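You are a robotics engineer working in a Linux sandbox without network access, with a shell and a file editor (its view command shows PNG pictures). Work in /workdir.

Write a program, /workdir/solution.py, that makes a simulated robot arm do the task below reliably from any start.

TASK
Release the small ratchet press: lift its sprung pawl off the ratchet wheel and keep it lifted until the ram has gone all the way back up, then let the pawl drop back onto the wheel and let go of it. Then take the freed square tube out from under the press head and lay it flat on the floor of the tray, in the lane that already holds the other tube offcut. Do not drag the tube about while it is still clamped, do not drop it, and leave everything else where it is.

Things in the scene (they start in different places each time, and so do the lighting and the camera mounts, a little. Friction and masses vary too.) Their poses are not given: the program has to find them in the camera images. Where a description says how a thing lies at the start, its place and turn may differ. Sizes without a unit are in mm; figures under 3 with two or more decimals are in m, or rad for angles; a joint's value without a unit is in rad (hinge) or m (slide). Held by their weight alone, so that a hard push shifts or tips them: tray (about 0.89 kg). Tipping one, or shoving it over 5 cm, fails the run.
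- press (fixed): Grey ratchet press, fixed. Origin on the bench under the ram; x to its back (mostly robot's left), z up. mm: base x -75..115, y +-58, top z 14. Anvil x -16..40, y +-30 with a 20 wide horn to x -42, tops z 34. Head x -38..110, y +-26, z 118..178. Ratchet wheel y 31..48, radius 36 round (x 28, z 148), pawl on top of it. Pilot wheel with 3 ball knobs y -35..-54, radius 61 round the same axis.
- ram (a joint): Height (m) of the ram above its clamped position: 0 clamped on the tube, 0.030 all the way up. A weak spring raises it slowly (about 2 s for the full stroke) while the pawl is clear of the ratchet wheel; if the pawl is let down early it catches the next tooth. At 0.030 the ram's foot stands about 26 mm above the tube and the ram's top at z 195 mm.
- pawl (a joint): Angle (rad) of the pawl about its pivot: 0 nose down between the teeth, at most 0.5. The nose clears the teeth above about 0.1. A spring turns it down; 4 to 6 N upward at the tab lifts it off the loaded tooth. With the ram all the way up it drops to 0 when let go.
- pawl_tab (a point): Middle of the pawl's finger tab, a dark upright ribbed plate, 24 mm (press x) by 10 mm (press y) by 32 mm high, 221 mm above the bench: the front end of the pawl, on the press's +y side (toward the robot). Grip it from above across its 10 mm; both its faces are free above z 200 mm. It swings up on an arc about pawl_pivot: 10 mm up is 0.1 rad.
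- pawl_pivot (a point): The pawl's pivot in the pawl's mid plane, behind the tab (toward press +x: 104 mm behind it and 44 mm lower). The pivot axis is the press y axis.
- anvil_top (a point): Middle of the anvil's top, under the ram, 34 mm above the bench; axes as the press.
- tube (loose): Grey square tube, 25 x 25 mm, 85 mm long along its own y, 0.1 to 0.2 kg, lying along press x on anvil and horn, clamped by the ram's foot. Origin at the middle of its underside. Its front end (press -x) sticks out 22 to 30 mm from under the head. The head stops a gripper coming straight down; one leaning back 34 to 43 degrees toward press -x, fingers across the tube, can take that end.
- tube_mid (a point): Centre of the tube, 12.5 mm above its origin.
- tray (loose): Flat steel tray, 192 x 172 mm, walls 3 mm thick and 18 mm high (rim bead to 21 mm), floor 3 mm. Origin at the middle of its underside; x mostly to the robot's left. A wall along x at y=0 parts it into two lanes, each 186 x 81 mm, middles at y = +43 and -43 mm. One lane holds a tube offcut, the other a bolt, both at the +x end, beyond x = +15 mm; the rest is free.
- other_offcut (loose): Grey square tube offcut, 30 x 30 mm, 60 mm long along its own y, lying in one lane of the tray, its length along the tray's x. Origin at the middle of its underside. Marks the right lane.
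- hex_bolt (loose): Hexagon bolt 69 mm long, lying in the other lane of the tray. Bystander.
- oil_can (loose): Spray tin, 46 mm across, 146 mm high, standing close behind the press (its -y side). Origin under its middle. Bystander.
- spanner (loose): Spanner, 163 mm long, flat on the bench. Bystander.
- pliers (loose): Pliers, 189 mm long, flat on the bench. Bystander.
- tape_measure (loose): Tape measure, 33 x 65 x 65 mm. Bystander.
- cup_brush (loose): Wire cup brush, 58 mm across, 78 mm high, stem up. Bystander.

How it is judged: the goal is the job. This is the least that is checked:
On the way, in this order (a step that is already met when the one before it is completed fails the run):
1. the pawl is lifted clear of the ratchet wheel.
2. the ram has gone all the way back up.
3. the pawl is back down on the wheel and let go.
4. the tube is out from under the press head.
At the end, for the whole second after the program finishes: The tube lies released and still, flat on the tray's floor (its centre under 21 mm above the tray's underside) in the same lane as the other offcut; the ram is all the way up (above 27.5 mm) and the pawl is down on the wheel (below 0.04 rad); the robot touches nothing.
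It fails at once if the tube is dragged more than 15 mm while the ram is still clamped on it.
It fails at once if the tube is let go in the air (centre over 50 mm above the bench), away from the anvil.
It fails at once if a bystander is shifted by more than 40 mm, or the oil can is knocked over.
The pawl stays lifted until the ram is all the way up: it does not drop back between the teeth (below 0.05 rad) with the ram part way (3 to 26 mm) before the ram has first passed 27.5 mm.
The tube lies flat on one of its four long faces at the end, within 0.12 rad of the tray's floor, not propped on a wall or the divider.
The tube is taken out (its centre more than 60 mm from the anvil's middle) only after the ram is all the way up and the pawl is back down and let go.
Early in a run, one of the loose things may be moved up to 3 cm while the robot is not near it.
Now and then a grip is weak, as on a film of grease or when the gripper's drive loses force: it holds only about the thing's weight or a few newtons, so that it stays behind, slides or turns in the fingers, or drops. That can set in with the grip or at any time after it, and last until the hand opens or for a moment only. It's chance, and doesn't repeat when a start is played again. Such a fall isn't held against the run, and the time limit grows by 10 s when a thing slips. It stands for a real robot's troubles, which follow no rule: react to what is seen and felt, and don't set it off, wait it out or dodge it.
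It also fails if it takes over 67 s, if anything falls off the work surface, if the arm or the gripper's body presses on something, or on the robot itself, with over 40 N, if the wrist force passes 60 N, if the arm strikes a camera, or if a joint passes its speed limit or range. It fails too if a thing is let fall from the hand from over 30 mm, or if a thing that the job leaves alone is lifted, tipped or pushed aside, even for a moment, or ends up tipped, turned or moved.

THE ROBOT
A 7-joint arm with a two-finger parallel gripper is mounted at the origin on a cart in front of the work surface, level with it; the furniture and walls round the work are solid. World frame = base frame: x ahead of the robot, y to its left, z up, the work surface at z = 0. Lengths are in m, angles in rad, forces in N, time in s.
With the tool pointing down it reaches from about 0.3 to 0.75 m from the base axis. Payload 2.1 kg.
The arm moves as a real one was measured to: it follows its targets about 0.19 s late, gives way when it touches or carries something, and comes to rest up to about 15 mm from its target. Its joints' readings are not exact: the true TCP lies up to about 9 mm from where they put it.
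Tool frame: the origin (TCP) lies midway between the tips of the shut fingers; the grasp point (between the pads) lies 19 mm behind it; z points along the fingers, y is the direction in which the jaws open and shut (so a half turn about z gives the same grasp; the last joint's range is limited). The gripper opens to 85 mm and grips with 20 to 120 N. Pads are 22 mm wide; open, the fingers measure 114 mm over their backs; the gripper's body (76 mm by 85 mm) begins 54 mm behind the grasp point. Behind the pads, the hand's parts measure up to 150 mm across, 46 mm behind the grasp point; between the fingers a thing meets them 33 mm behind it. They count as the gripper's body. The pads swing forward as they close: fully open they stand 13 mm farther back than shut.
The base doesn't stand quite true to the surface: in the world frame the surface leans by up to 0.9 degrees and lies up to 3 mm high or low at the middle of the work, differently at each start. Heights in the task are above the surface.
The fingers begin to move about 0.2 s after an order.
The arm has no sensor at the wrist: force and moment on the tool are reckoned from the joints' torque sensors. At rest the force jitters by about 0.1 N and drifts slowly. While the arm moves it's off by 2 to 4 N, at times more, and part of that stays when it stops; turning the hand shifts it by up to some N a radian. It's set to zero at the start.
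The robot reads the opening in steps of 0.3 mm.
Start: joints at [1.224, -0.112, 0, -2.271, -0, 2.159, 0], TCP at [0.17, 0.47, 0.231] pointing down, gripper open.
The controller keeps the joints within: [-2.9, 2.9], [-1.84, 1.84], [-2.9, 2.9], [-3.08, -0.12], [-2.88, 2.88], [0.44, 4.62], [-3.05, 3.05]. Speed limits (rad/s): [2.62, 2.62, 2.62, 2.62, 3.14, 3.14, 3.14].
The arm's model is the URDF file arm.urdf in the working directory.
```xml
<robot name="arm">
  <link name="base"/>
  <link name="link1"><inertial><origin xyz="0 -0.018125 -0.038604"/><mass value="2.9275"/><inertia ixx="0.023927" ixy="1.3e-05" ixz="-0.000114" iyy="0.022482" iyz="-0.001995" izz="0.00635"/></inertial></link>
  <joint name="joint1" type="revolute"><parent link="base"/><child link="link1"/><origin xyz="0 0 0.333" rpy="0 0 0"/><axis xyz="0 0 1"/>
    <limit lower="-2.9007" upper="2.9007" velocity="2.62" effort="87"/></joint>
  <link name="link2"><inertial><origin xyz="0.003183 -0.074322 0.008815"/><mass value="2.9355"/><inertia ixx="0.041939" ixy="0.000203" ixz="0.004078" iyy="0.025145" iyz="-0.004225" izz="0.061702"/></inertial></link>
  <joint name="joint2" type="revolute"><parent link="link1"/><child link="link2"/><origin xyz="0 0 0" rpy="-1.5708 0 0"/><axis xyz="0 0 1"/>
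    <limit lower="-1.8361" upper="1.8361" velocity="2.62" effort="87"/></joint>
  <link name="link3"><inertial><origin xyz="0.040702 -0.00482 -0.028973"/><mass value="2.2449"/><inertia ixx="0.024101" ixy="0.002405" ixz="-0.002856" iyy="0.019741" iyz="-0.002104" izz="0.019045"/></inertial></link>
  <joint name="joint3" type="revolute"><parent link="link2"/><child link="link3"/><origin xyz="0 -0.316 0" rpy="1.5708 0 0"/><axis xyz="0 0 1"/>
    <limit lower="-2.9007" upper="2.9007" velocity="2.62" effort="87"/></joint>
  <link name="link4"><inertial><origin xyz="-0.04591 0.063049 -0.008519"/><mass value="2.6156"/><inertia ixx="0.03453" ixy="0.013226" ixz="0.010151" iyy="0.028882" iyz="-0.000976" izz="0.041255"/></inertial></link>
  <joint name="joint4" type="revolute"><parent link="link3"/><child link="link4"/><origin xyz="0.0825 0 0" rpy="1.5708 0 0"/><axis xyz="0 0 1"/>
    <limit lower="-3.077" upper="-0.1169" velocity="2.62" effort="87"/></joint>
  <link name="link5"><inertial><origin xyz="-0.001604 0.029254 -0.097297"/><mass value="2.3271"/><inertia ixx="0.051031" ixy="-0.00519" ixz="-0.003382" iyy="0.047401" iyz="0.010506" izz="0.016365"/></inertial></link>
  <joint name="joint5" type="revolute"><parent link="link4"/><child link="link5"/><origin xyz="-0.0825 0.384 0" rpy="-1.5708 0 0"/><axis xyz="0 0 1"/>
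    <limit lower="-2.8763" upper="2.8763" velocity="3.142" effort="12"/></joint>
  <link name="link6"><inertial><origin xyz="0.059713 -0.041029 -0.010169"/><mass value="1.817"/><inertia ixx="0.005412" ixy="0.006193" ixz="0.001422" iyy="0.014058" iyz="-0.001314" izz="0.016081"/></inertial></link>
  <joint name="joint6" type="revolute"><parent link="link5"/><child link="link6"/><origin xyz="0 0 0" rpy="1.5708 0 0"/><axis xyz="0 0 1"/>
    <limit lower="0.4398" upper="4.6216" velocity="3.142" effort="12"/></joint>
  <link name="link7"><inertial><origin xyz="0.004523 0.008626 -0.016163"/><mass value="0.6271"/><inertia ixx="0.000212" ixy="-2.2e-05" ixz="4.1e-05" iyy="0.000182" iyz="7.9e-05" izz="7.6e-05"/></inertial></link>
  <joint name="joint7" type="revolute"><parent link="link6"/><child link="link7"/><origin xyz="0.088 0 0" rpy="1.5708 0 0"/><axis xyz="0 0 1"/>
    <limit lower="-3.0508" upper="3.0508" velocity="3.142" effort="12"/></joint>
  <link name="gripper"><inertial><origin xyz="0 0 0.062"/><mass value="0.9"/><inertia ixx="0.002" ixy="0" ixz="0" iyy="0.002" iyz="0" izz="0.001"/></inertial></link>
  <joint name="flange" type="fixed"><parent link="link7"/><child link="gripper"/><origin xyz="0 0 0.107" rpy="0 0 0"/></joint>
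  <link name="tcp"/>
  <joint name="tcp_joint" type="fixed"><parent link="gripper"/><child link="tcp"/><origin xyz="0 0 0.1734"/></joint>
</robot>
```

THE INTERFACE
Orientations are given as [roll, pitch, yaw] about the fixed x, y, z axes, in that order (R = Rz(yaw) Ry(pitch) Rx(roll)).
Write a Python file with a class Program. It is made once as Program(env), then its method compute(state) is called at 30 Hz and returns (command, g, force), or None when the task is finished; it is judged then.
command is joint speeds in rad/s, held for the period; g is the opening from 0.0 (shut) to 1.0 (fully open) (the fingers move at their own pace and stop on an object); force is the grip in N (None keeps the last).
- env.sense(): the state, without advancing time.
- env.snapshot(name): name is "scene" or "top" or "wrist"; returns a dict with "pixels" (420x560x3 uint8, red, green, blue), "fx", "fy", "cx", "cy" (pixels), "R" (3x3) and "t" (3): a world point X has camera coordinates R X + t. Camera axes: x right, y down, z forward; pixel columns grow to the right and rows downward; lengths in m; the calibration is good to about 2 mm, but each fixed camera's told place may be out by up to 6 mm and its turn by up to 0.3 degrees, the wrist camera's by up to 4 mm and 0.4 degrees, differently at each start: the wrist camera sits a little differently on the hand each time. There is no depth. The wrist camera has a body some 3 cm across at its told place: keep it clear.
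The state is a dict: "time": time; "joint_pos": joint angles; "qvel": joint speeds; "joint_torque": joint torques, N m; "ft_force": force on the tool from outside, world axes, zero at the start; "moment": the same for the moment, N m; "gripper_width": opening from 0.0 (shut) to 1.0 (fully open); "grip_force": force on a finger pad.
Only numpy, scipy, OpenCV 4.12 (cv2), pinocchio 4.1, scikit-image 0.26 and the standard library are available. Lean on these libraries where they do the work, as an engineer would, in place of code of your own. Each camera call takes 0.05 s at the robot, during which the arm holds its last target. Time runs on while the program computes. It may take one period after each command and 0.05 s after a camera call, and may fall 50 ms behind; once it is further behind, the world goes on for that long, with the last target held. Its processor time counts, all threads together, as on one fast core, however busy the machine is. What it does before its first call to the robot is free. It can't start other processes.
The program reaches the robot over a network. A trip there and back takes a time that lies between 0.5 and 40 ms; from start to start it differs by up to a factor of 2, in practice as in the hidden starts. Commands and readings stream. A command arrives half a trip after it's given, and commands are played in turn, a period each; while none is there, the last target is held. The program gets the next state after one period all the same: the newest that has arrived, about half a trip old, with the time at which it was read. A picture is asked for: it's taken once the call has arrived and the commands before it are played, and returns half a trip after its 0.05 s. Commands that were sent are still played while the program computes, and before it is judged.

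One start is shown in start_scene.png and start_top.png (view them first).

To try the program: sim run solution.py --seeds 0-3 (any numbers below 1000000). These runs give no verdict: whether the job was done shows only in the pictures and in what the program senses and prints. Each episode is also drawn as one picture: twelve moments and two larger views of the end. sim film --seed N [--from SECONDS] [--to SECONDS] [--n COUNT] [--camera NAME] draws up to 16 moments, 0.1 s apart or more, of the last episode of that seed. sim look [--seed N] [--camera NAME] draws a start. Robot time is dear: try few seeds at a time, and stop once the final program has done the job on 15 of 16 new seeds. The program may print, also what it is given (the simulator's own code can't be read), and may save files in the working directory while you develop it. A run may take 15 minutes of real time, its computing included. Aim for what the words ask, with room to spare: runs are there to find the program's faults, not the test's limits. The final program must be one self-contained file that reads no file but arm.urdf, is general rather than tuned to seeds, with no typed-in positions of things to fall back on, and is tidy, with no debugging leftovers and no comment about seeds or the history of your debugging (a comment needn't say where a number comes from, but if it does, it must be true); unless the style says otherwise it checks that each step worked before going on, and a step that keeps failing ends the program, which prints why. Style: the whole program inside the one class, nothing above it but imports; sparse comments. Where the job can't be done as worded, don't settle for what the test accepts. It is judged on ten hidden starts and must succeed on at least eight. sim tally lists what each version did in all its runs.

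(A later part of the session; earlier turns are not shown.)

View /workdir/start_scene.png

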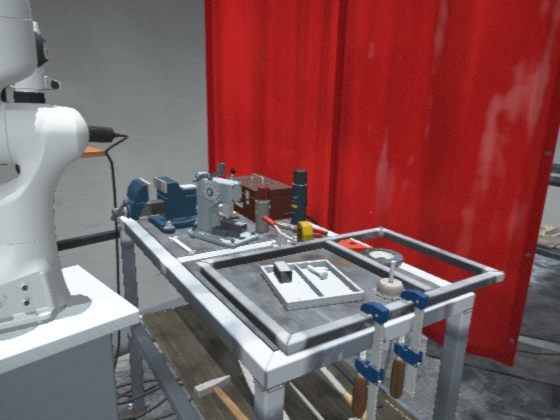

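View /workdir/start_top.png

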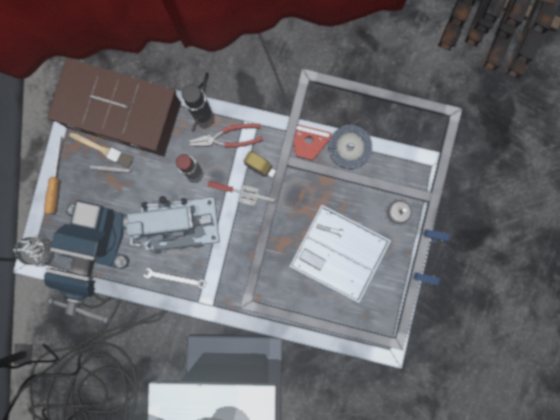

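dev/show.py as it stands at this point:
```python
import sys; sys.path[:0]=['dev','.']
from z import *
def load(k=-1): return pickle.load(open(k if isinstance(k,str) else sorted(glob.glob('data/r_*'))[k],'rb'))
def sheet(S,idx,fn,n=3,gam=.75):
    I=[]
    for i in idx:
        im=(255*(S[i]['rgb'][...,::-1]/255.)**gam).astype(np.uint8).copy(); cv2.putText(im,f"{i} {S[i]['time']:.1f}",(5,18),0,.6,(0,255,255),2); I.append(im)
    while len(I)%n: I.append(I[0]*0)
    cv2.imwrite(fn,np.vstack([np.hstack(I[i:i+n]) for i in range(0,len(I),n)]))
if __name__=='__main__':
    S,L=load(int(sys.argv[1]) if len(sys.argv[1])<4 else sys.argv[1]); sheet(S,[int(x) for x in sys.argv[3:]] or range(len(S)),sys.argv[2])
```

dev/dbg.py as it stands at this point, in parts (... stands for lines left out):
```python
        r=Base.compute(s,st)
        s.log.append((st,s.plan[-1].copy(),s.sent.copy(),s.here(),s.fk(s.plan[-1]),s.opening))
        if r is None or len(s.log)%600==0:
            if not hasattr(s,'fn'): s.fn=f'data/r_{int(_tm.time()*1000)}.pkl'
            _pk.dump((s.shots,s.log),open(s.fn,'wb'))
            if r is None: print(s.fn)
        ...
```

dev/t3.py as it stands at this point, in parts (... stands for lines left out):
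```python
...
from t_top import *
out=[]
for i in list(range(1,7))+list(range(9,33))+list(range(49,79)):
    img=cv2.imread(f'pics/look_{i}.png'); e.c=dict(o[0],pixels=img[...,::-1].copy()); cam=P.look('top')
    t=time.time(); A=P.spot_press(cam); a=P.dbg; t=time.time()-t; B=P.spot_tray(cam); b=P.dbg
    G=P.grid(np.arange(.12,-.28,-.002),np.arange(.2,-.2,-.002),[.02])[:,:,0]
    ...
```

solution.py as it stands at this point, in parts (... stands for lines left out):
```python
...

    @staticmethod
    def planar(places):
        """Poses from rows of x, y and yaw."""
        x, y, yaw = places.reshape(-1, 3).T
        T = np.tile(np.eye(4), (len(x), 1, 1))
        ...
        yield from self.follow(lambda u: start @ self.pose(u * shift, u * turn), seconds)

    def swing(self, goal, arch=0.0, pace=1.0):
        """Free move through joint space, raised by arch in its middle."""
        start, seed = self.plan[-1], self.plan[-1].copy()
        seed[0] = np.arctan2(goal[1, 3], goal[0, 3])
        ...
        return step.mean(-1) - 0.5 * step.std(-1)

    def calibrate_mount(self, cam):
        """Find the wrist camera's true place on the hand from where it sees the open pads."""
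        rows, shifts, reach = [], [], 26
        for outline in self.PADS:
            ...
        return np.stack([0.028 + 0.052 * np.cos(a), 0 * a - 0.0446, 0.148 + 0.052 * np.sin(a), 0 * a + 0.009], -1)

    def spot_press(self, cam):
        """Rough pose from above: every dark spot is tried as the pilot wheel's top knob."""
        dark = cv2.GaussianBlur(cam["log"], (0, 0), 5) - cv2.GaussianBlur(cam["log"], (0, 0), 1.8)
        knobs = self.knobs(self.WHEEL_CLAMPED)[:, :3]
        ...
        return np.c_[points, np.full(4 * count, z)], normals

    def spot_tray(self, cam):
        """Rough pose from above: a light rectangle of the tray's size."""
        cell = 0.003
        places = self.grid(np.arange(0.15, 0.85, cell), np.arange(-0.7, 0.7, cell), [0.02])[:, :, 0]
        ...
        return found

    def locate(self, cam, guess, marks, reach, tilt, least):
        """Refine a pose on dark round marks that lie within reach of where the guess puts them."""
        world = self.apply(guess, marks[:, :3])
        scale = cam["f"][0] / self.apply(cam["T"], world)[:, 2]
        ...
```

```bash
cd /workdir; cat > solution.py <<'E'
import itertools

import cv2
import numpy as np
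import pinocchio as pin
from scipy.optimize import least_squares
from scipy.spatial.transform import Rotation


class Program:
    """Frees the tube from the ratchet press and lays it in the tray.

    The steps are generators that yield one planned joint vector per period. Poses are 4x4 matrices.
    A tube's frame here has its origin at its centre and x along its length.
    """

    DT = 1 / 30
    SPEED = 0.8 * np.array([2.62] * 4 + [3.14] * 3)
    LOW = np.array([-2.9, -1.84, -2.9, -3.08, -2.88, 0.44, -3.05]) + 0.08
    HIGH = np.array([2.9, 1.84, 2.9, -0.12, 2.88, 4.62, 3.05]) - 0.08
    # The arm's own spring, damper (joints, then flange shift and turn) and friction, fitted to its logged motion.
    SPRING = np.array([33, 28, 40, 27, 39, 24, 10] + [400] * 3 + [14] * 3)
    DAMPER = np.array([3.8, 6.8, 4.5, 6.2, 4, 2, 1.25] + [37] * 3 + [1.9] * 3)
    FRICTION = np.array([0.7, 1.25, 0.55, 1.0, 1.4, 0.66, 0.41])

    STROKE, AJAR = 0.085, 0.042
    PAD_MIDDLE = np.array([0, 0, -0.007])
    # Each open pad's light side in the wrist picture when the camera is at its told place.
    PADS = ([(165, 284), (180.5, 284), (155, 344), (155.5, 358), (152, 358), (142, 348), (134, 345)],
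            [(454.5, 283), (469.5, 283), (530.5, 344), (526.5, 347), (522.5, 356.5), (508, 356.5), (509.5, 343)])

    # Dark round marks on the press's base and the tray's floor, in their own frames: x, y, z, radius.
    SOCKETS = np.array([[x, y, 0.0215, 0.003] for x in (-0.0622, 0.1022) for y in (-0.045, 0.045)])
    DOTS = np.array([[x, y, 0.003, 0.0024] for x in (-0.076, 0.076) for y in (-0.077, 0.077)])
    TAB = np.array([-0.012, 0.037, 0.221])
    PIVOT = TAB + [0.104, 0, -0.044]
    # Angle of the pilot wheel's top knob with the ram clamped, and the wheel's turn over the ram's stroke.
    WHEEL_CLAMPED, WHEEL_TRAVEL = 1.727, 1.875
    TUBE, OFFCUT = (0.0425, 0.0125), (0.030, 0.015)  # half length, half width

    TAB_LEAN, TUBE_LEAN = 0.25, np.radians(37)
    PAWL_LIFT = 0.27
    HOVER = 0.105

    def __init__(self, env):
        cv2.setNumThreads(1)
        self.env = env
        self.model = pin.buildModelFromUrdf("arm.urdf")
        self.data = self.model.createData()
        self.tcp, self.flange = self.model.getFrameId("tcp"), self.model.getFrameId("gripper")
        self.random = np.random.default_rng(0)
        self.state = env.sense()
        self.home = np.array(self.state["joint_pos"])
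        self.sent, self.plan, self.trim = self.home, [self.home] * 5, np.zeros(7)
        self.touching = False
        self.opening, self.force = self.STROKE, 40.0
        self.mount = np.zeros(3)
        self.turned = 0.0
        self.held = self.last_seen = None
        self.steps = self.job()

    def compute(self, state):
        self.state = state
        if self.held is not None and self.has_tube():
            self.last_seen = (self.here() @ self.held)[:3, 3]
        try:
            return self.servo(next(self.steps)), self.opening / self.STROKE, self.force
        except StopIteration:
            print(f"Done at {state['time']:.1f} s.")
        except RuntimeError as why:
            print(f"Stopped at {state['time']:.1f} s: {why}.")
        return None

    # ---- the job

    def job(self):
        self.backdrop = self.look("top")
        self.press, self.tray = self.spot_press(self.backdrop), self.spot_tray(self.backdrop)
        if self.press is None or self.tray is None:
            raise RuntimeError("the press or the tray is not to be seen from above")
        if not any(self.calibrate_mount(self.look()) for _ in range(3)):
            raise RuntimeError("the wrist camera does not see the pads")
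        yield from self.release_press()
        yield from self.survey_tray()
        tube = None
        for _ in range(5):
            if self.last_seen is None or self.near_anvil(self.last_seen):
                tube = yield from self.find_on_anvil()
            if tube is None and self.last_seen is not None:
                tube = yield from self.find_fallen()
            if tube is None:
                continue
            if not self.in_lane(tube) and (yield from self.pick(tube)):
                tube = yield from self.place()
            if tube is not None and self.in_lane(tube):
                return
            if tube is not None and self.near_anvil(tube[:3, 3]) or self.held is not None:
                tube = None
            yield from self.give_up_grip()
        raise RuntimeError("the tube could not be found or did not reach its lane in five tries")

    def release_press(self):
        yield from self.swing(self.press @ self.hand((-0.095, 0, 0.28), 0.45), arch=0.08)
        yield from self.see_press(0.03, 0.025, 4)
        self.opening = self.AJAR
        tip = self.TAB + [0.003, 0, -0.011]
        above = self.hand(tip, self.TAB_LEAN, back=0.055)
        yield from self.line(self.press @ above, 1.2)
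        before = self.pawl_looks((yield from self.see_press(0.012, 0.012, 3)), 0.0)
        for _ in range(4):
            yield from self.line(self.press @ self.hand(tip, self.TAB_LEAN), 1.0)
            yield from self.settle()
            yield from self.grip(60)
            if 0.006 < self.width() < 0.013:
                yield from self.work_pawl()
            yield from self.let_go()
            yield from self.line(self.press @ above, 0.9)
            yield from self.settle()
            cam = self.look()
            self.turned = self.wheel_turn(cam)
            cam = yield from self.see_press(0.008, 0.008, 3)
            self.turned = self.wheel_turn(cam)
            pawl = max(np.arange(-0.1, 0.3, 0.01), key=lambda a: before @ self.pawl_looks(cam, a))
            self.note("pawl", pawl, self.turned, before @ self.pawl_looks(cam, pawl))
            if self.turned > self.WHEEL_TRAVEL - 0.1 and pawl < 0.04:
                return
            print(f"Wheel turned {self.turned:.2f} rad, pawl at {pawl:.2f} rad: lifting the pawl again.")
        raise RuntimeError("the ram is not up with the pawl down after four tries")

    def work_pawl(self):
        """Hold the pawl up until the pilot wheel stands still; if the ram is up by then, lower it."""
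        pivot = self.press @ self.pose(self.PIVOT)
        grasp = np.linalg.inv(pivot) @ self.fk(self.plan[-1])
        arc = lambda angle: pivot @ self.pose(turn=(0, angle, 0)) @ grasp
        yield from self.follow(lambda u: arc(self.PAWL_LIFT * u), 1.0)
        turns = []
        while len(turns) < 3 or (np.ptp(turns[-3:]) > 0.025 and len(turns) < 20):
            yield from self.wait(0.2)
            turns.append(self.wheel_turn(self.look()))
        self.note("turns", np.array(turns))
        if turns[-1] > self.WHEEL_TRAVEL - 0.25:
            yield from self.follow(lambda u: arc(self.PAWL_LIFT * (1 - u)), 1.3, guard=7.0)
            yield from self.wait(0.15)

    def see_press(self, reach, tilt, least):
        for _ in range(3):
            yield from self.settle(0.002)
            cam = self.look()
            found = self.locate(cam, self.press, self.press_marks(cam), reach, tilt, least)
            if found is not None:
                self.press = found
                return cam
            reach *= 1.3
            yield from self.line(self.fk(self.plan[-1]) @ self.pose((-0.008, 0.005, -0.008)), 0.5)
        raise RuntimeError("the wrist camera does not find the press")

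    def survey_tray(self):
        top = self.look("top")
        rough = self.spot_tray(top)
        if rough is None or np.linalg.norm((rough - self.tray)[:3, 3]) > 0.05:
            top, rough = self.backdrop, self.tray
        self.tray, self.brush = rough, self.spot_brush(top, rough)
        self.top_tray = rough
        self.opening = self.STROKE
        for aside in (0, -0.02, 0.02):
            yield from self.swing(self.tray @ self.hand((-0.165, aside, 0.185), self.TUBE_LEAN), 0.03 * (aside == 0))
            yield from self.settle(0.003)
            cam = self.look()
            found = self.locate(cam, self.tray, self.DOTS, 0.045, 0.02, 3)
            if found is None:
                continue
            self.tray = found
            fits = [self.fit_tube(cam, found @ self.pose((0.052, y, 0.018)), (0.022, 0.022, 0, 0, 0, 0.3), self.OFFCUT)
                    for y in (-0.043, 0.043)]
            (_, other), (offcut, score) = sorted(fits, key=lambda fit: fit[1])
            self.offcut = np.linalg.inv(found) @ offcut
            self.note("offcut", self.offcut[:3, 3], score, other, "brush", self.brush)
            if score > 0.5 and score > other + 0.1:
                self.lane = 0.043 * np.sign(self.offcut[1, 3])
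                return
        raise RuntimeError("the wrist camera does not find the tray with the offcut in it")

    def near_anvil(self, point):
        x, y, z = self.apply(np.linalg.inv(self.press), point)
        return x > -0.05 and abs(y) < 0.025 and z > 0.038

    def find_on_anvil(self):
        self.opening = self.STROKE
        tip = (-0.042, 0, 0.048)
        yield from self.swing(self.press @ self.hand(tip, self.TUBE_LEAN, back=0.14))
        yield from self.see_press(0.016, 0.012, 2)
        yield from self.line(self.press @ self.hand(tip, self.TUBE_LEAN, back=0.07), 0.9)
        cam = yield from self.see_press(0.007, 0.006, 2)
        tube, score = self.fit_tube(cam, self.press @ self.pose((-0.027, 0, 0.0465)), (0.016, 0.012, 0, 0, 0, 0.2),
                                    self.TUBE, seen=0.3)
        self.note("anvil", (np.linalg.inv(self.press) @ tube)[:3], score)
        return tube if score > 0.5 else None

    def find_fallen(self):
        """Compare the bench from above with how it was at the start, then look closely at what has changed."""
        yield from self.rise(0.17)
        self.opening = self.STROKE
        yield from self.swing(self.fk(self.home), arch=0.1, pace=1.15)
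        yield from self.wait(0.15)
        for guess in self.spot_changes(self.look("top")):
            tube = yield from self.inspect(self.tray @ np.linalg.inv(self.top_tray) @ guess, 0.02, 0.12)
            if tube is not None:
                return tube
        return None

    def inspect(self, guess, reach, arch):
        for view in self.grasps(guess, 0.14):
            yield from self.swing(view, arch, pace=1.1)
            yield from self.settle(0.003)
            tube, score = self.fit_tube(self.look(), guess, (reach, reach, 0.014, 0, 0.3, 0.25), self.TUBE)
            self.note("inspect", tube[:3], score)
            return tube if score > 0.5 else None
        return None

    def grasps(self, tube, back):
        """Reachable hand poses clear of the press, the best first: over the middle, else leaning over an end."""
        shell = np.r_[self.grid([-0.042, 0, 0.042], [-0.07, -0.035, 0, 0.035, 0.07], [-0.07, -0.1]).reshape(-1, 3),
                      self.grid([-0.042, 0.042], [-0.042, 0, 0.042], [-0.14, -0.18, -0.22]).reshape(-1, 3),
                      self.grid([-0.011, 0.011], [-0.03, 0.03], [0, -0.035]).reshape(-1, 3), [[-0.088, 0.013, -0.143]]]
        ends = sorted((tube, tube @ self.pose(turn=(0, 0, np.pi))), key=lambda T: -T[:3, 0] @ self.tray[:3, 0])
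        for grasp in (self.hand((0.002, 0, -0.004), 0.15), self.end_grasp()):
            for end in ends:
                points = self.apply(np.linalg.inv(self.press) @ end @ grasp, shell)
                in_press = (points > [-0.042, -0.06, 0.03]) & (points < [0.12, 0.056, 0.24])
                if not in_press.all(1).any() and self.reach(end @ grasp) is not None:
                    yield end @ grasp @ self.pose((0, 0, -back))

    def end_grasp(self, depth=0.022):
        return self.hand((depth - self.TUBE[0], 0, 0.0015), self.TUBE_LEAN)

    def pick(self, tube):
        on_anvil = self.near_anvil(tube[:3, 3])
        self.last_seen = tube[:3, 3]
        if on_anvil:
            front = (np.linalg.inv(self.press) @ tube)[0, 3] - self.TUBE[0]
            grasp = tube @ self.end_grasp(min(0.024, -0.041 - front))
        else:
            grasp = next(self.grasps(tube, 0), None)
            if grasp is None:
                raise RuntimeError("the tube lies where the hand cannot take it")
        self.opening = self.AJAR + 0.004
        if on_anvil:
            yield from self.wait(0.3)
        else:
            yield from self.swing(grasp @ self.pose((0, 0, -0.05)))
        yield from self.line(grasp, 1.3, guard=10.0)
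        yield from self.settle(limit=0.6)
        yield from self.grip(80)
        grasp = self.fk(self.plan[-1])
        self.held = np.linalg.inv(self.here()) @ tube
        self.held[1, 3] = 0
        if not self.has_tube():
            print("The fingers missed the tube.")
            return False
        self.touching = False
        yield from self.line(self.pose(0.011 * self.press[:3, 2]) @ grasp, 0.7)
        if on_anvil:
            yield from self.settle(0.002, 0.4)
            moved = self.see_held(0.3, 0.3)
            if not self.has_tube() or moved is not None and np.linalg.norm(moved[:, 2]) > 0.008:
                print("The tube stayed behind.")
                yield from self.line(grasp, 0.7, guard=6.0)
                self.last_seen = tube[:3, 3]
                return False
            yield from self.draw_out()
        else:
            yield from self.rise(self.HOVER)
        return self.has_tube()

    def draw_out(self):
        """Out to the front, veering toward the robot, and upward once the tube is past the ram."""
        start = self.fk(self.plan[-1])
        climb = lambda u: 0.002 * u + 0.04 * np.sin(np.pi * max(u - 0.5, 0)) ** 2
        shift = lambda u: self.press[:3, :3] @ [-0.085 * u, 0.025 * u, climb(u)]
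        yield from self.follow(lambda u: self.pose(shift(u)) @ start, 1.6)

    def see_held(self, pitch, seen=1.0):
        """Measure the tube in the fingers. Returns how far its two ends have moved, or None if it is not made out."""
        hand = self.here()
        was = hand @ self.held
        about = self.apply(np.linalg.inv(self.held), self.PAD_MIDDLE)
        guess = was @ self.pose(about, (0, pitch / 2 - 0.05, 0)) @ self.pose(-about)
        tube, score = self.fit_tube(self.look(), guess, (0.012, 0.002, 0.012, 0, pitch / 2 + 0.1, 0.02), self.TUBE,
                                    seen, about, was)
        ends = [[-self.TUBE[0], 0, 0], [seen * self.TUBE[0], 0, 0]]
        moved = self.apply(tube, ends) - self.apply(was, ends)
        self.note("held", moved * 1e3, score)
        self.measured = np.linalg.inv(hand) @ tube
        return moved if score > 0.5 else None

    def berth(self):
        """The tube's place in the lane that keeps it and the hand clearest of walls, offcut and cup brush."""
        rows = self.grid(np.arange(-0.05, 0.0, 0.002), self.lane + np.arange(-0.026, 0.027, 0.002),
                         np.arange(-0.4, 0.41, 0.05)).reshape(-1, 3)
        places = self.planar(rows)
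        length, half = self.TUBE
        tip = np.linalg.inv(self.held)[0, 3]
        tube = self.outline(-length, length, half, 0, 5)[0]
        fingers = self.grid([tip - 0.02, tip + 0.01], [-0.028, 0.028], [0]).reshape(-1, 3)
        points = self.apply(places, np.r_[tube, self.grid([-length, length], [-half, half], [0]).reshape(-1, 3), fingers])
        gap = lambda p, x, y: np.maximum(np.abs(p[..., 0]) - x, np.abs(p[..., 1]) - y)
        room = np.minimum(-gap(points - [0, self.lane, 0], 0.093, 0.0405),
                          gap(self.apply(np.linalg.inv(self.offcut), points), *self.OFFCUT)).min(1)
        merit = np.minimum(room, 0.01) + 0.1 * np.minimum(room, 0.005) + 0.03 * rows[:, 0] - 0.004 * np.abs(rows[:, 2])
        if self.brush is not None:
            stem = self.apply(np.linalg.inv(places), [self.brush])[:, 0] - [tip, 0, 0]
            clear = np.minimum(gap(stem + [0.05, 0, 0], 0.035, 0.072), gap(stem + [0.06, 0, 0], 0.055, 0.045))
            merit += 0.5 * np.minimum(clear, 0.016)
        best = np.where(room > 0.002, merit, -1).argmax()
        self.note("berth", rows[best], room[best], self.brush is not None and clear[best])
        if room[best] <= 0.002:
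            raise RuntimeError("the offcut leaves no room in its lane")
        return self.tray @ self.pose((0, 0, 0.003 + half)) @ places[best]

    def place(self):
        """Lay the held tube in its lane. Returns where it is then seen, or None."""
        goal = self.berth()
        down = goal @ np.linalg.inv(self.held)
        up = lambda height, T: self.pose(height * self.tray[:3, 2]) @ T
        yield from self.swing(up(self.HOVER - 0.017, down), arch=0.025)
        yield from self.settle(0.002, 0.5)
        if not self.has_tube():
            return None
        moved = self.see_held(1.1)
        if moved is None or np.abs(moved).max() > 0.007:
            print("The tube has moved in the fingers.")
            down = yield from self.lay_down(goal, down, moved is not None)
        yield from self.line(up(0.009, down), 1.3, guard=8.0)
        yield from self.wait(0.2)
        self.touching = True
        yield from self.line(up(-0.005, down), 1.2, guard=4.0)
        yield from self.wait(0.1)
        yield from self.let_go()
        self.held, self.last_seen = None, goal[:3, 3]
        yield from self.line(up(0.05, down), 0.8)
        self.opening = self.AJAR
        yield from self.line(up(0.05, down) @ self.pose((0, 0, -0.06)), 0.8)
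        self.opening = self.STROKE
        yield from self.wait(0.6)
        tube, score = self.fit_tube(self.look(), goal, (0.02, 0.02, 0.008, 0, 0.25, 0.3), self.TUBE)
        self.note("placed", (np.linalg.inv(self.tray) @ tube)[:3], score)
        return tube if score > 0.5 else None

    def lay_down(self, goal, down, measured):
        yield from ()
        return down

    def in_lane(self, tube):
        T = np.linalg.inv(self.tray) @ tube
        return abs(T[0, 3]) < 0.06 and abs(T[1, 3] - self.lane) < 0.032 and T[2, 3] < 0.021 and T[2, 2] > np.cos(0.12)

    def give_up_grip(self):
        if self.held is not None:
            yield from self.let_go()
            self.held = None
            yield from self.line(self.fk(self.plan[-1]) @ self.pose((0, 0, -0.07)), 0.9)

    def note(self, *what):
        pass

    # ---- motion

    def servo(self, q):
        """Joint speeds that offset the arm's lag and friction and bring it to where it was planned to be."""
        plan, now, moving = self.plan, self.state["joint_pos"], self.state["qvel"]
        speed, accel = (q - plan[-1]) / self.DT, (q - 2 * plan[-1] + plan[-2]) / self.DT ** 2
        error, slower = plan[-4] - now, (plan[-3] - plan[-5]) / (2 * self.DT) - moving
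        if not self.touching:
            rate = 3.5 + 3 / (1 + (moving / 0.01) ** 2)
            self.trim = np.clip(self.trim + rate * self.DT * error, -0.04, 0.04)
        J = np.r_[np.eye(7), pin.computeFrameJacobian(self.model, self.data, q, self.flange, pin.LOCAL_WORLD_ALIGNED)]
        mass = pin.crba(self.model, self.data, q) + 0.04 * np.eye(7)
        torque = (mass @ (accel + 8 * slower) + 0.89 * J.T @ (self.DAMPER * (J @ speed))
                  + 0.7 * self.FRICTION * np.tanh((speed + 5.5 * error) / 0.005))
        target = q + np.linalg.solve(J.T * self.SPRING @ J, torque) + 0.7 * error + self.trim
        command = np.clip((target - self.sent) / self.DT, -self.SPEED, self.SPEED)
        self.plan, self.sent = plan[1:] + [q], self.sent + command * self.DT
        return command

    def wait(self, seconds):
        for _ in range(round(seconds / self.DT)):
            yield self.plan[-1]

    def settle(self, tolerance=0.0012, limit=1.0):
        yield from self.wait(0.2)
        for _ in range(round(limit / self.DT)):
            off = np.linalg.norm((self.here() - self.fk(self.plan[-1]))[:3, 3])
            if off < tolerance and np.abs(self.state["qvel"]).max() < 0.02:
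                break
            yield self.plan[-1]

    def follow(self, path, seconds, guard=None):
        """Run along path(0..1). With a guard, stop and return True when the hand is pushed up by that force."""
        n, pushes = max(2, round(seconds / self.DT)), []
        for u in np.arange(1, n + 1) / n:
            pushes.append(self.state["ft_force"][2])
            if guard and len(pushes) > 6 and min(pushes[-2:]) > np.median(pushes[:-2]) + guard:
                self.note("guard", u, np.array(pushes))
                self.plan = [self.plan[-4]] * 5
                return True
            q = self.ik(path(u ** 3 * (10 - 15 * u + 6 * u * u)), self.plan[-1])
            if q is None:
                raise RuntimeError("a move leaves the arm's reach")
            yield q
        return False

    def line(self, goal, seconds, guard=None):
        start = self.fk(self.plan[-1])
        turn = pin.log3(start[:3, :3].T @ goal[:3, :3])
        shift = start[:3, :3].T @ (goal - start)[:3, 3]
        return (yield from self.follow(lambda u: start @ self.pose(u * shift, u * turn), seconds, guard))

    def rise(self, height):
        start = self.fk(self.plan[-1])
        if start[2, 3] < height - 0.01:
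            yield from self.line(self.pose((0, 0, height - start[2, 3])) @ start, 0.9)

    def swing(self, goal, arch=0.0, pace=1.0):
        """Free move through joint space, raised by arch in its middle."""
        start, end = self.plan[-1], self.reach(goal)
        if end is None:
            raise RuntimeError(f"the arm cannot reach {goal[:3, 3].round(3)}")
        far = np.linalg.norm((goal - self.fk(start))[:3, 3])
        seconds = max(0.7 + far / 0.4, 1.2 * np.abs(end - start).max()) / pace
        yield from self.follow(
            lambda u: self.pose((0, 0, arch * np.sin(np.pi * u))) @ self.fk(start + u * (end - start)), seconds)

    def fingers(self, opening):
        self.opening = opening
        yield from self.wait(0.35)
        widths = []
        while len(widths) < 45 and (len(widths) < 5 or np.ptp(widths[-5:]) > 0.0004):
            widths.append(self.width())
            yield self.plan[-1]

    def grip(self, force):
        self.force, self.touching = force, True
        yield from self.fingers(0.0)

    def let_go(self):
        for _ in range(3):
            yield from self.fingers(self.AJAR)
            if self.width() > self.AJAR - 0.008:
                self.touching = False
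                return
        raise RuntimeError("the fingers do not open")

    def width(self):
        return self.state["gripper_width"] * self.STROKE

    def has_tube(self):
        return 0.02 < self.width() < 0.029

    # ---- geometry

    @staticmethod
    def pose(p=(0, 0, 0), turn=(0, 0, 0)):
        T = np.eye(4)
        T[:3, :3], T[:3, 3] = pin.exp3(np.array(turn, float)), p
        return T

    @staticmethod
    def poses(rows):
        """Poses from rows of position and rotation vector."""
        T = np.tile(np.eye(4), (len(rows), 1, 1))
        T[:, :3, :3], T[:, :3, 3] = Rotation.from_rotvec(rows[:, 3:]).as_matrix(), rows[:, :3]
        return T

    def planar(self, rows):
        """Poses from rows of x, y and yaw."""
        return self.poses(np.insert(rows.reshape(-1, 3), [2, 2, 2], 0, axis=1))

    @staticmethod
    def apply(T, points):
        if T.ndim == 3:
            return np.asarray(points) @ T[:, :3, :3].swapaxes(1, 2) + T[:, None, :3, 3]
        return np.asarray(points) @ T[:3, :3].T + T[:3, 3]

    @staticmethod
    def grid(*axes):
        return np.stack(np.meshgrid(*axes, indexing="ij"), -1)

    @staticmethod
    def outline(x0, x1, half, z, count=8):
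        """Points along the four sides of a level rectangle, and their outward normals."""
        u = (np.arange(count) + 0.5) / count
        x, y, one = x0 + u * (x1 - x0), half * (2 * u - 1), np.ones(count)
        points = np.r_[np.c_[x, half * one], np.c_[x, -half * one], np.c_[x0 * one, y], np.c_[x1 * one, y]]
        normals = np.repeat([[0, 1, 0], [0, -1, 0], [-1, 0, 0], [1, 0, 0]], count, 0)
        return np.c_[points, np.full(4 * count, z)], normals

    def hand(self, p, lean, back=0.0):
        """Tool pose at p, leaning toward -x with the camera on top, drawn back along the fingers."""
        return self.pose(p, (0, np.pi - lean, 0)) @ self.pose((0, 0, -back))

    def fk(self, q):
        pin.framesForwardKinematics(self.model, self.data, q)
        return self.data.oMf[self.tcp].homogeneous.copy()

    def here(self):
        return self.fk(np.array(self.state["joint_pos"]))

    def ik(self, T, q):
        q, free = q.copy(), [0, 1, 3, 4, 5, 6]
        for _ in range(80):
            now = self.fk(q)
            e = np.r_[T[:3, 3] - now[:3, 3], pin.log3(T[:3, :3] @ now[:3, :3].T)]
            if np.abs(e).max() < 1e-6:
                return q if np.all((q > self.LOW) & (q < self.HIGH)) else None
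            J = pin.computeFrameJacobian(self.model, self.data, q, self.tcp, pin.LOCAL_WORLD_ALIGNED)[:, free]
            step = np.linalg.solve(J.T @ J + 1e-5 * np.eye(6), J.T @ e)
            q[free] += step * min(1, 0.3 / np.abs(step).max())
        return None

    def reach(self, T):
        """Joints for a tool pose, elbow up."""
        bearing = np.arctan2(T[1, 3], T[0, 3])
        twist = (bearing - np.arctan2(T[1, 0], T[0, 0]) + np.pi) % (2 * np.pi) - np.pi
        return self.ik(T, np.array([bearing, 0.1, self.home[2], -2.1, 0, 2.2, twist]))

    # ---- pictures

    def look(self, name="wrist"):
        shot = self.env.snapshot(name)
        T = np.eye(4)
        T[:3, :3], T[:3, 3] = shot["R"], shot["t"] + (self.mount if name == "wrist" else 0)
        grey = cv2.cvtColor(shot["pixels"], cv2.COLOR_RGB2GRAY).astype(np.float32)
        return {"T": T, "eye": np.linalg.inv(T)[:3, 3], "f": np.array([shot["fx"], shot["fy"]]),
                "c": np.array([shot["cx"], shot["cy"]]), "rgb": shot["pixels"], "grey": grey,
                "log": np.log(cv2.GaussianBlur(grey, (0, 0), 0.7) + 8)}

    def project(self, cam, points):
        X = self.apply(cam["T"], points)
        return X[..., :2] / X[..., 2:] * cam["f"] + cam["c"]

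    @staticmethod
    def on_level(cam, pixel, z):
        ray = cam["T"][:3, :3].T @ np.r_[(pixel - cam["c"]) / cam["f"], 1]
        return cam["eye"] + ray * (z - cam["eye"][2]) / ray[2]

    @staticmethod
    def sample(image, pixels):
        flat = pixels.reshape(-1, 2).astype(np.float32)
        grid = np.resize(flat, (len(flat) // 1024 + 1, 1024, 2))
        values = cv2.remap(image, grid, None, cv2.INTER_LINEAR, borderMode=cv2.BORDER_REPLICATE)
        return values.reshape(-1, *image.shape[2:])[:len(flat)].reshape(pixels.shape[:-1] + image.shape[2:])

    def shade(self, cam, T, points, image=None):
        """Picture values at points given in the frame or frames T."""
        X = self.apply(np.float32(cam["T"] @ T), np.float32(points))
        pixels = X[..., :2] / X[..., 2:] * np.float32(cam["f"]) + np.float32(cam["c"])
        return self.sample(cam["log"] if image is None else image, pixels)

    @staticmethod
    def peaks(score, count, floor, apart=7):
        tops = np.argwhere((score >= cv2.dilate(score, np.ones((apart, apart)))) & (score > floor))
        return [tuple(i) for i in tops[np.argsort(-score[tuple(tops.T)])[:count]]]

    def rim(self, cam, centres, radius, ball):
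        """Pixels of the centres of balls or level discs, and the offsets of their rims from these."""
        normal = cam["eye"] - centres if ball else np.array([0, 0, 1.0]) + 0 * centres
        normal = normal / np.linalg.norm(normal, axis=-1, keepdims=True)
        across = np.cross(normal, [1, 0, 0])
        across /= np.linalg.norm(across, axis=-1, keepdims=True)
        a = np.arange(16)[:, None] * np.pi / 8
        ring = np.cos(a) * across[..., None, :] + np.sin(a) * np.cross(normal, across)[..., None, :]
        pixels = self.project(cam, centres)
        return pixels, self.project(cam, centres[..., None, :] + radius * ring) - pixels[..., None, :]

    def disc(self, image, pixels, rim, band):
        """How clearly a dark spot with this rim stands at each pixel, up to 1."""
        out = band * rim / np.linalg.norm(rim, axis=-1, keepdims=True)
        inner, outer = (self.sample(image, pixels[..., None, :] + rim + side * out) for side in (-1, 1))
        step = np.tanh((outer - inner) / 0.3)
        return step.mean(-1) - 0.5 * step.std(-1)

    def calibrate_mount(self, cam):
        """Find the wrist camera's true place on the hand from where it sees the open pads."""
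        rows, shifts, reach, depth = [], [], 26, 0.111
        for outline in self.PADS:
            shape = np.zeros(cam["grey"].shape, np.uint8)
            cv2.fillPoly(shape, [np.int32(np.array(outline) * 8)], 255, cv2.LINE_AA, 3)
            mask = np.uint8(cv2.dilate(shape, np.ones((7, 7))) > 0)
            mask[:308] = 0
            x, y, w, h = cv2.boundingRect(mask)
            window = np.pad(cam["grey"], reach, "edge")[y:y + h + 2 * reach, x:x + w + 2 * reach]
            match = cv2.matchTemplate(window, np.float32(shape[y:y + h, x:x + w]), cv2.TM_CCOEFF_NORMED,
                                      mask=np.float32(mask[y:y + h, x:x + w]))
            fine = cv2.resize(np.nan_to_num(match, posinf=0), None, fx=5, fy=5, interpolation=cv2.INTER_CUBIC)
            _, best, _, at = cv2.minMaxLoc(fine)
            if best < 0.55:
                return False
            ray = (np.array([x + w / 2, y + h / 2]) - cam["c"]) / cam["f"]
            rows += [[1, 0, -ray[0]], [0, 1, -ray[1]]]
            shifts += list(((np.array(at) - 2) / 5 - reach) / cam["f"] * depth)
        self.mount = np.linalg.lstsq(np.array(rows), np.array(shifts), rcond=None)[0]
        return True

    def spot_press(self, cam):
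        """Rough pose from above: every dark spot is tried as the pilot wheel's top knob."""
        dark = cv2.GaussianBlur(cam["log"], (0, 0), 5) - cv2.GaussianBlur(cam["log"], (0, 0), 1.8)
        pits = cv2.GaussianBlur(cam["log"], (0, 0), 2.5) - cam["log"]
        knobs = self.knobs(0.0)[:, :3]
        sides = [self.outline(*box) for box in ((-0.075, 0.115, 0.058, 0.012), (-0.034, 0.110, 0.026, 0.176))]
        edge, normal = (np.concatenate(part) for part in zip(*sides))

        def rate(T):
            step = self.shade(cam, T, edge - 0.004 * normal) - self.shade(cam, T, edge + 0.003 * normal)
            return (np.tanh(self.shade(cam, T, knobs, dark) / 0.3).mean(-1) + 1.5 * np.tanh(step / 0.2).mean(-1)
                    + 0.5 * np.tanh(self.shade(cam, T, self.SOCKETS[:2, :3], pits) / 0.15).mean(-1))

        tops = [self.on_level(cam, np.array([col, row]), knobs[0, 2]) for row, col in self.peaks(dark, 600, 0.08)]
        tops = [self.pose(top) for top in tops if 0.3 < np.hypot(*top[:2]) < 0.8]
        if not tops:
            return None
        turns = [self.pose(turn=(0, 0, yaw)) @ self.pose(-knobs[0]) for yaw in np.radians(range(45, 136, 4))]
        nudges = self.planar(self.grid(*[np.arange(-2, 3) * step for step in (0.002, 0.002, 0.02)]))
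        tries = (np.array(tops)[:, None] @ np.array(turns)).reshape(-1, 4, 4)
        tries = (tries[np.argsort(rate(tries))[-20:], None] @ nudges).reshape(-1, 4, 4)
        score = rate(tries)
        self.note("press", score.max())
        return tries[score.argmax()] if score.max() > 1.0 else None

    def spot_tray(self, cam):
        """Rough pose from above: a light rectangle of the tray's size."""
        cell, border = 0.003, 48
        places = self.grid(np.arange(0.15, 0.85, cell), np.arange(-0.7, 0.7, cell), [0.02])[:, :, 0]
        plan = self.shade(cam, np.eye(4), places)
        cut = lambda i: plan[border + i[0]:i[0] - border, border + i[1]:i[1] - border]
        edge, normal = self.outline(-0.097, 0.097, 0.087, 0, 10)
        best, found = 0.45, None
        for yaw in np.radians(range(46, 136, 3)):
            turn = self.pose(turn=(0, 0, yaw))
            inner, outer = (np.rint(self.apply(turn, edge + d * normal) / cell).astype(int) for d in (-0.004, 0.006))
            score = sum(np.clip(cut(a) - cut(b), -0.25, 0.25) for a, b in zip(inner, outer)) * 4 / len(edge)
            score = cv2.GaussianBlur(score, (0, 0), 1)
            i, j = np.unravel_index(score.argmax(), score.shape)
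            if score[i, j] > best:
                best, found = score[i, j], self.pose(places[i + border, j + border] * [1, 1, 0], (0, 0, yaw))
        self.note("tray", best)
        return found

    def spot_brush(self, cam, tray):
        """The cup brush, a light warm disc, in the tray's frame if it stands by the tray's free end."""
        places = self.grid(np.arange(-0.23, -0.04, 0.003), np.arange(-0.19, 0.19, 0.003), [0.02]).reshape(-1, 3)
        places = places[(places[:, 0] < -0.11) | (np.abs(places[:, 1]) > 0.1)]
        colour = np.log(cv2.GaussianBlur(np.float32(cam["rgb"]), (0, 0), 1.0) + 8)
        cold = colour[..., 2] - 2 * colour[..., 0]
        score = self.disc(cold, *self.rim(cam, self.apply(tray, places), 0.026, False), 3.0)
        self.note("brush", score.max())
        return places[score.argmax()] if score.max() > 0.25 else None

    def spot_changes(self, cam):
        """Poses of tube-shaped patches near where the tube was lost that differ from the first picture."""
        now, then = (np.log(cv2.GaussianBlur(np.float32(c["rgb"]), (0, 0), 0.8) + 8) for c in (cam, self.backdrop))
        change = now - then
        change = np.tanh(np.abs(change - np.median(change[::4, ::4], (0, 1))).max(-1) / 0.12)
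        cell, span = 0.0025, np.arange(-0.3, 0.3, 0.0025)
        places = self.grid(self.last_seen[0] + span, self.last_seen[1] + span, [0.0125])[:, :, 0]
        plan = self.shade(cam, np.eye(4), places + [0, 0, 0.01], change)
        yaws, scores = np.radians(range(0, 180, 6)), []
        for yaw in yaws:
            x, y = np.abs(self.grid(*[np.arange(-24, 25) * cell] * 2) @ self.pose(turn=(0, 0, yaw))[:2, :2]).T
            out = np.maximum(x - self.TUBE[0], y - self.TUBE[1]).T
            inside, around = out < 0, (out > 0.004) & (out < 0.012)
            scores.append(cv2.filter2D(plan, -1, np.float32(inside / inside.sum() - around / around.sum())))
        far = np.linalg.norm((places - self.last_seen)[..., :2], axis=-1)
        score = np.float32(np.max(scores, 0) - 0.5 * far)
        self.note("changes", [(places[at], score[at]) for at in self.peaks(score, 3, 0.05, 31)])
        return [self.pose(places[at], (0, 0, yaws[np.argmax([s[at] for s in scores])]))
                for at in self.peaks(score, 2, 0.05, 31)]

    def knobs(self, turned):
        a = self.WHEEL_CLAMPED - np.asarray(turned)[..., None] + np.arange(3) * 2 * np.pi / 3
        return np.stack([0.028 + 0.052 * np.cos(a), 0 * a - 0.0446, 0.148 + 0.052 * np.sin(a), 0 * a + 0.009], -1)

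    def press_marks(self, cam):
        """The sockets and knobs whose middles the press's head and column do not hide."""
        marks = np.r_[self.SOCKETS, self.knobs(self.turned)]
        eye = self.apply(np.linalg.inv(self.press), cam["eye"])
        rays = marks[:, :3] + np.linspace(0, 1, 80)[:, None, None] * (eye - marks[:, :3])
        return marks[~((rays > [-0.034, -0.025, 0.118]) & (rays < [0.11, 0.025, 0.176])).all(-1).any(0)]

    def wheel_turn(self, cam):
        turns = np.arange(-0.1, self.WHEEL_TRAVEL + 0.1, 0.008)
        pixels, rim = self.rim(cam, self.apply(self.press, self.knobs(turns)[..., :3]), 0.009, True)
        score = sum(np.maximum(self.disc(cam["log"], pixels, rim, band), 0) ** 2 for band in (2, 5, 8))
        return turns[score.sum(1).argmax()]

    def pawl_looks(self, cam, angle):
        """Normalised picture patch over the top of the tab, were the pawl at this angle."""
        patch = self.grid(np.arange(-0.018, 0.02, 0.001), np.arange(-0.007, 0.0075, 0.001), [0.015]).reshape(-1, 3)
        values = self.shade(cam, self.press @ self.pose(self.PIVOT, (0, angle, 0)), patch + self.TAB - self.PIVOT)
        return (values - values.mean()) / np.linalg.norm(values - values.mean())

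    def locate(self, cam, guess, marks, reach, tilt, least):
        """Refine a pose on dark round marks that lie within reach of where the guess puts them."""
        world, found = self.apply(guess, marks[:, :3]), []
        for i, point in enumerate(world):
            centre, rim = self.rim(cam, point, marks[i, 3], marks[i, 3] > 0.005)
            span = round(reach * cam["f"][0] / self.apply(cam["T"], point)[2]) + 3
            pixels = centre + self.grid(*[np.arange(-span, span + 1)] * 2)
            score = np.float32(self.disc(cam["log"], pixels, rim, 2.0))
            for at in self.peaks(score, 4, 0.45):
                near = pixels[at] + self.grid(*[np.arange(-1.6, 1.7, 0.2)] * 2).reshape(-1, 2)
                fine = self.disc(cam["log"], near, rim, 1.0)
                weight = np.maximum(fine - fine.max() + 0.06, 0)
                pixel = weight @ near / weight.sum()
                found.append((i, pixel, score[at], self.on_level(cam, pixel, point[2])[:2] @ [1, 1j]))
        flat, agreed, best = world[:, :2] @ [1, 1j], [], 0
        for a, b in itertools.combinations(found, 2):
            turn = (b[3] - a[3]) / (flat[b[0]] - flat[a[0]]) if a[0] != b[0] else 0
            if abs(abs(turn) - 1) > 0.08 or abs(np.angle(turn)) > 0.2:
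                continue
            fits = {m[0]: m for m in found[::-1] if abs(a[3] + turn * (flat[m[0]] - flat[a[0]]) - m[3]) < 0.006}
            if sum(m[2] for m in fits.values()) > best:
                agreed, best = list(fits.values()), sum(m[2] for m in fits.values())
        while len(agreed) >= least:
            points, pixels = marks[[m[0] for m in agreed], :3], np.array([m[1] for m in agreed])
            middle, noise = points.mean(0), np.array([[0.3 / m[2] ** 2] for m in agreed])
            moved = lambda x: guess @ self.pose(middle + x[:3], x[3:]) @ self.pose(-middle)
            miss = lambda x: self.project(cam, self.apply(moved(x), points)) - pixels
            spread = np.array([reach / 2] * 3 + [tilt, tilt, max(tilt, 2 * reach)])
            x = least_squares(lambda x: np.r_[(miss(x) / noise).ravel(), x / spread], np.zeros(6), x_scale=0.01).x
            misses = np.linalg.norm(miss(x), axis=1)
            self.note("locate", len(marks), [m[0] for m in agreed], np.array([m[2] for m in agreed]), misses, x * 1e3)
            if misses.max() < 1.8:
                return moved(x)
            agreed.pop(misses.argmax())
        return None

    def rate_tube(self, cam, T, size, seen, rims):
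        """How well the picture shows a tube's top face, light with a dark border, at each of the poses."""
        length, half = size
        along = np.linspace(-0.92, 0.92 * seen, 9) * length
        across = np.linspace(-0.6, 0.6, 4) * half

        def border(edge, normal):
            inner = self.shade(cam, T, edge - 0.003 * normal)
            outer = self.shade(cam, T, edge + 0.0025 * normal - [0, 0, 0.0015])
            rim = self.shade(cam, T, edge - 0.0004 * normal - [0, 0, 0.0014], rims)
            return np.tanh(np.maximum(inner - rim, 0.4 * (rim - inner)) / 0.2), np.tanh(np.abs(outer - rim) / 0.2)

        score = 0
        for side in (-1, 1):
            step, drop = border(self.grid(along, [side * half], [half]).reshape(-1, 3), np.array([0, side, 0]))
            score = score + (0.75 * step + 0.25 * drop).mean(-1) / 3
        ends = (-1, 1) if seen == 1 else (-1,)
        for end in ends:
            step, drop = border(self.grid([end * length], across, [half]).reshape(-1, 3), np.array([end, 0, 0]))
            past, _ = border(self.grid([end * (length + 0.012)], [half], [half]).reshape(-1, 3), np.array([0, 1, 0]))
            beyond, _ = border(self.grid([end * (length + 0.012)], [-half], [half]).reshape(-1, 3), np.array([0, -1, 0]))
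            runs_on = np.minimum(past, beyond)[:, 0]
            score = score + (np.minimum(1, step + 0.5 * drop).mean(-1) - 0.4 * runs_on) / (3 * len(ends))
        face = self.shade(cam, T, self.grid(along, across, [half]).reshape(-1, 3)).reshape(len(T), -1, len(across))
        return score - 0.4 * np.tanh(face.std(-1) / 0.15).mean(-1)

    def fit_tube(self, cam, guess, ranges, size, seen=1.0, about=(0, 0, 0), likely=None):
        """Best pose of a tube within ranges (shift, then turn about a point) of the guess, and its rating."""
        ranges, about = np.array(ranges), np.array(about)
        place = lambda rows: guess @ self.pose(about) @ self.poses(rows * ranges) @ self.pose(-about)
        ends = [[-size[0], 0, 0], [size[0], 0, 0]]
        expected = self.apply(guess if likely is None else likely, ends)
        rows = np.r_[self.random.uniform(-1, 1, (4000, 6))]
        for spread, blur in ((0.3, 5), (0.2, 5), (0.12, 3), (0.08, 3), (0.05, 1), (0.03, 1), (0.015, 1), (0, 1)):
            T = place(rows)
            score = self.rate_tube(cam, T, size, seen, cv2.erode(cam["log"], np.ones((blur, blur))))
            doubt = np.minimum(np.abs(self.apply(T, ends) - expected)[..., 2], 0.012).mean(-1)
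            order = np.argsort(4 * doubt - score)[:60]
            best = T[order[0]], score[order[0]]
            steps = spread * self.random.normal(size=(900, 6)) * self.random.choice([0.3, 1.5], (900, 6))
            rows = np.clip(np.r_[rows[order], np.repeat(rows[order], 15, 0) + steps], -1, 1)
        return best
E
cat > dev/dbg.py <<'E'

import pickle as _pk, time as _tm
Base=Program
class Program(Base):
    def __init__(s, env):
        s.shots=[]; s.log=[]
        np.set_printoptions(precision=3,suppress=True,linewidth=250)
        Base.__init__(s,env)
    def look(s,name='wrist'):
        cam=Base.look(s,name)
        s.shots.append(dict({k:v for k,v in cam.items() if k not in('grey','log')},name=name,time=s.state['time'],H=s.here(),w=s.width(),press=getattr(s,'press',None),tray=getattr(s,'tray',None),held=s.held,fits=[]))
        return cam
    def fit_tube(s,cam,*a):
        r=Base.fit_tube(s,cam,*a); s.shots[-1]['fits'].append((a,r)); return r
    def note(s,*a):
        print(f"{s.state['time']:.1f} #{len(s.shots)-1}",*[(f'{x:.3f}' if isinstance(x,(float,np.floating)) else str(x).replace('\n','')) for x in a])
    def compute(s,st):
        r=Base.compute(s,st)
        s.log.append((st,s.plan[-1].copy(),s.sent.copy(),s.here(),s.fk(s.plan[-1]),s.opening))
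        if r is None or len(s.log)%450==0 and len(s.log)>1700:
            if not hasattr(s,'fn'): s.fn=f'data/r_{int(_tm.time()*1000)}.pkl'
            _pk.dump((s.shots,s.log),open(s.fn,'wb'))
            if r is None: print(s.fn)
        return r
E
cat > dev/off.py <<'E'
from show import *
from solution import Program
import time
np.set_printoptions(precision=3,suppress=True,linewidth=250)
o,l=pickle.load(open(sorted(glob.glob('data/p1*'))[0],'rb'))
class Env:
    def sense(s): return l[0][0]
    def snapshot(s,n): return s.c
e=Env(); P=Program(e); P.note=lambda *a: print('   ',*[str(x).replace('\n','') for x in a])
def cam(s):
    if 'R' in s: e.c=s; return P.look('x')
    g=cv2.cvtColor(s['rgb'],cv2.COLOR_RGB2GRAY).astype(np.float32); return dict(s,eye=np.linalg.inv(s['T'])[:3,3],grey=g,log=np.log(cv2.GaussianBlur(g,(0,0),.7)+8))
def draw(c,fits,k=3,r=90):
    im=cv2.resize((255*(c['rgb'][...,::-1]/255.)**.75).astype(np.uint8),None,fx=k,fy=k,interpolation=cv2.INTER_CUBIC)
    for T,(L,h),sc in fits:
        p=(P.project(c,P.apply(T,[[-L,-h,h],[-L,h,h],[L,h,h],[L,-h,h]]))+.5)*k-.5
        for x in p: cv2.circle(im,tuple(np.int32(x)),2,(0,255,0),-1)
        cv2.polylines(im,[np.int32(p*16)],True,(0,200,0),1,cv2.LINE_AA,4)
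    m=np.int32(p.mean(0)); im=np.pad(im,((r*k,r*k),(r*k,r*k),(0,0)))[max(m[1],0):m[1]+2*r*k,max(m[0],0):m[0]+2*r*k].copy(); im=cv2.resize(im,(400,400),interpolation=cv2.INTER_AREA); cv2.putText(im,f'{sc:.2f}',(5,20),0,.7,(0,255,255),2); return im
def tile(I,n,fn='m.png'):
    I=list(I)
    while len(I)%n: I.append(I[0]*0)
    cv2.imwrite(fn,np.vstack([np.hstack(I[i:i+n]) for i in range(0,len(I),n)]))
E
cat > dev/t4.py <<'E'
from off import *
S,L=load(0); P.press=S[4]['press']
print([round(P.wheel_turn(cam(S[i])),3) for i in range(3,20)])
b=P.pawl_looks(cam(S[3]),0); print(np.array([b@P.pawl_looks(cam(S[18]),a) for a in np.arange(-.1,.3,.02)]))
I=[]
for i in (2,3,18,23,24):
    P.turned=0 if i<5 else 1.875; c=cam(S[i]); T=P.locate(c,P.press,P.press_marks(c),.015,.012,2); P.press=T
    if i>20:
        t=time.time(); F,sc=P.fit_tube(c,T@P.pose((-.027,0,.0465)),(.016,.012,0,0,0,.2),P.TUBE,.3); print((np.linalg.inv(T)@F)[:3,3],sc,time.time()-t); I.append(draw(c,[(F,P.TUBE,sc)]))
P.press=P.spot_press(cam(o[0])); P.turned=0
for v in (6,7):
    c=cam(o[v]); T=P.locate(c,P.press,P.press_marks(c),.03,.025,3); F,sc=P.fit_tube(c,T@P.pose((-.027,0,.0465)),(.016,.012,0,0,0,.2),P.TUBE,.3); print((np.linalg.inv(T)@F)[:3,3],sc); I.append(draw(c,[(F,P.TUBE,sc)]))
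for c,B in ((cam(S[21]),S[22]['tray']),(cam(S[22]),S[22]['tray']),(cam(o[11]),P.spot_tray(cam(o[0]))),(cam(o[12]),P.spot_tray(cam(o[0])))):
    B=P.locate(c,B,P.DOTS,.045,.02,3)
    for y in (-.043,.043):
        F,sc=P.fit_tube(c,B@P.pose((.052,y,.018)),(.022,.022,0,0,0,.3),P.OFFCUT); print((np.linalg.inv(B)@F)[:3,3],sc); I.append(draw(c,[(F,P.OFFCUT,sc)]))
tile(I,4)
out=[]; P.note=lambda *a: sc.append(a[1])
for i in list(range(1,7))+list(range(9,33))+list(range(49,79)):
    sc=[]; img=cv2.imread(f'pics/look_{i}.png'); c=cam(dict(o[0],pixels=img[...,::-1].copy())); B=P.spot_tray(c); b=P.spot_brush(c,B)
    G=P.grid(np.arange(.12,-.28,-.002),np.arange(.2,-.2,-.002),[.02])[:,:,0]; im=P.shade(c,B,G,img).copy()
    if b is not None: cv2.circle(im,(int(100-b[1]*500),int(60-b[0]*500)),16,(0,255,0))
    cv2.putText(im,f'{sc[1]:.2f}',(5,190),0,.5,(0,255,255),1); out.append(im)
tile(out,10,'m2.png')
E
OMP_NUM_THREADS=1 python3 dev/t4.py
```

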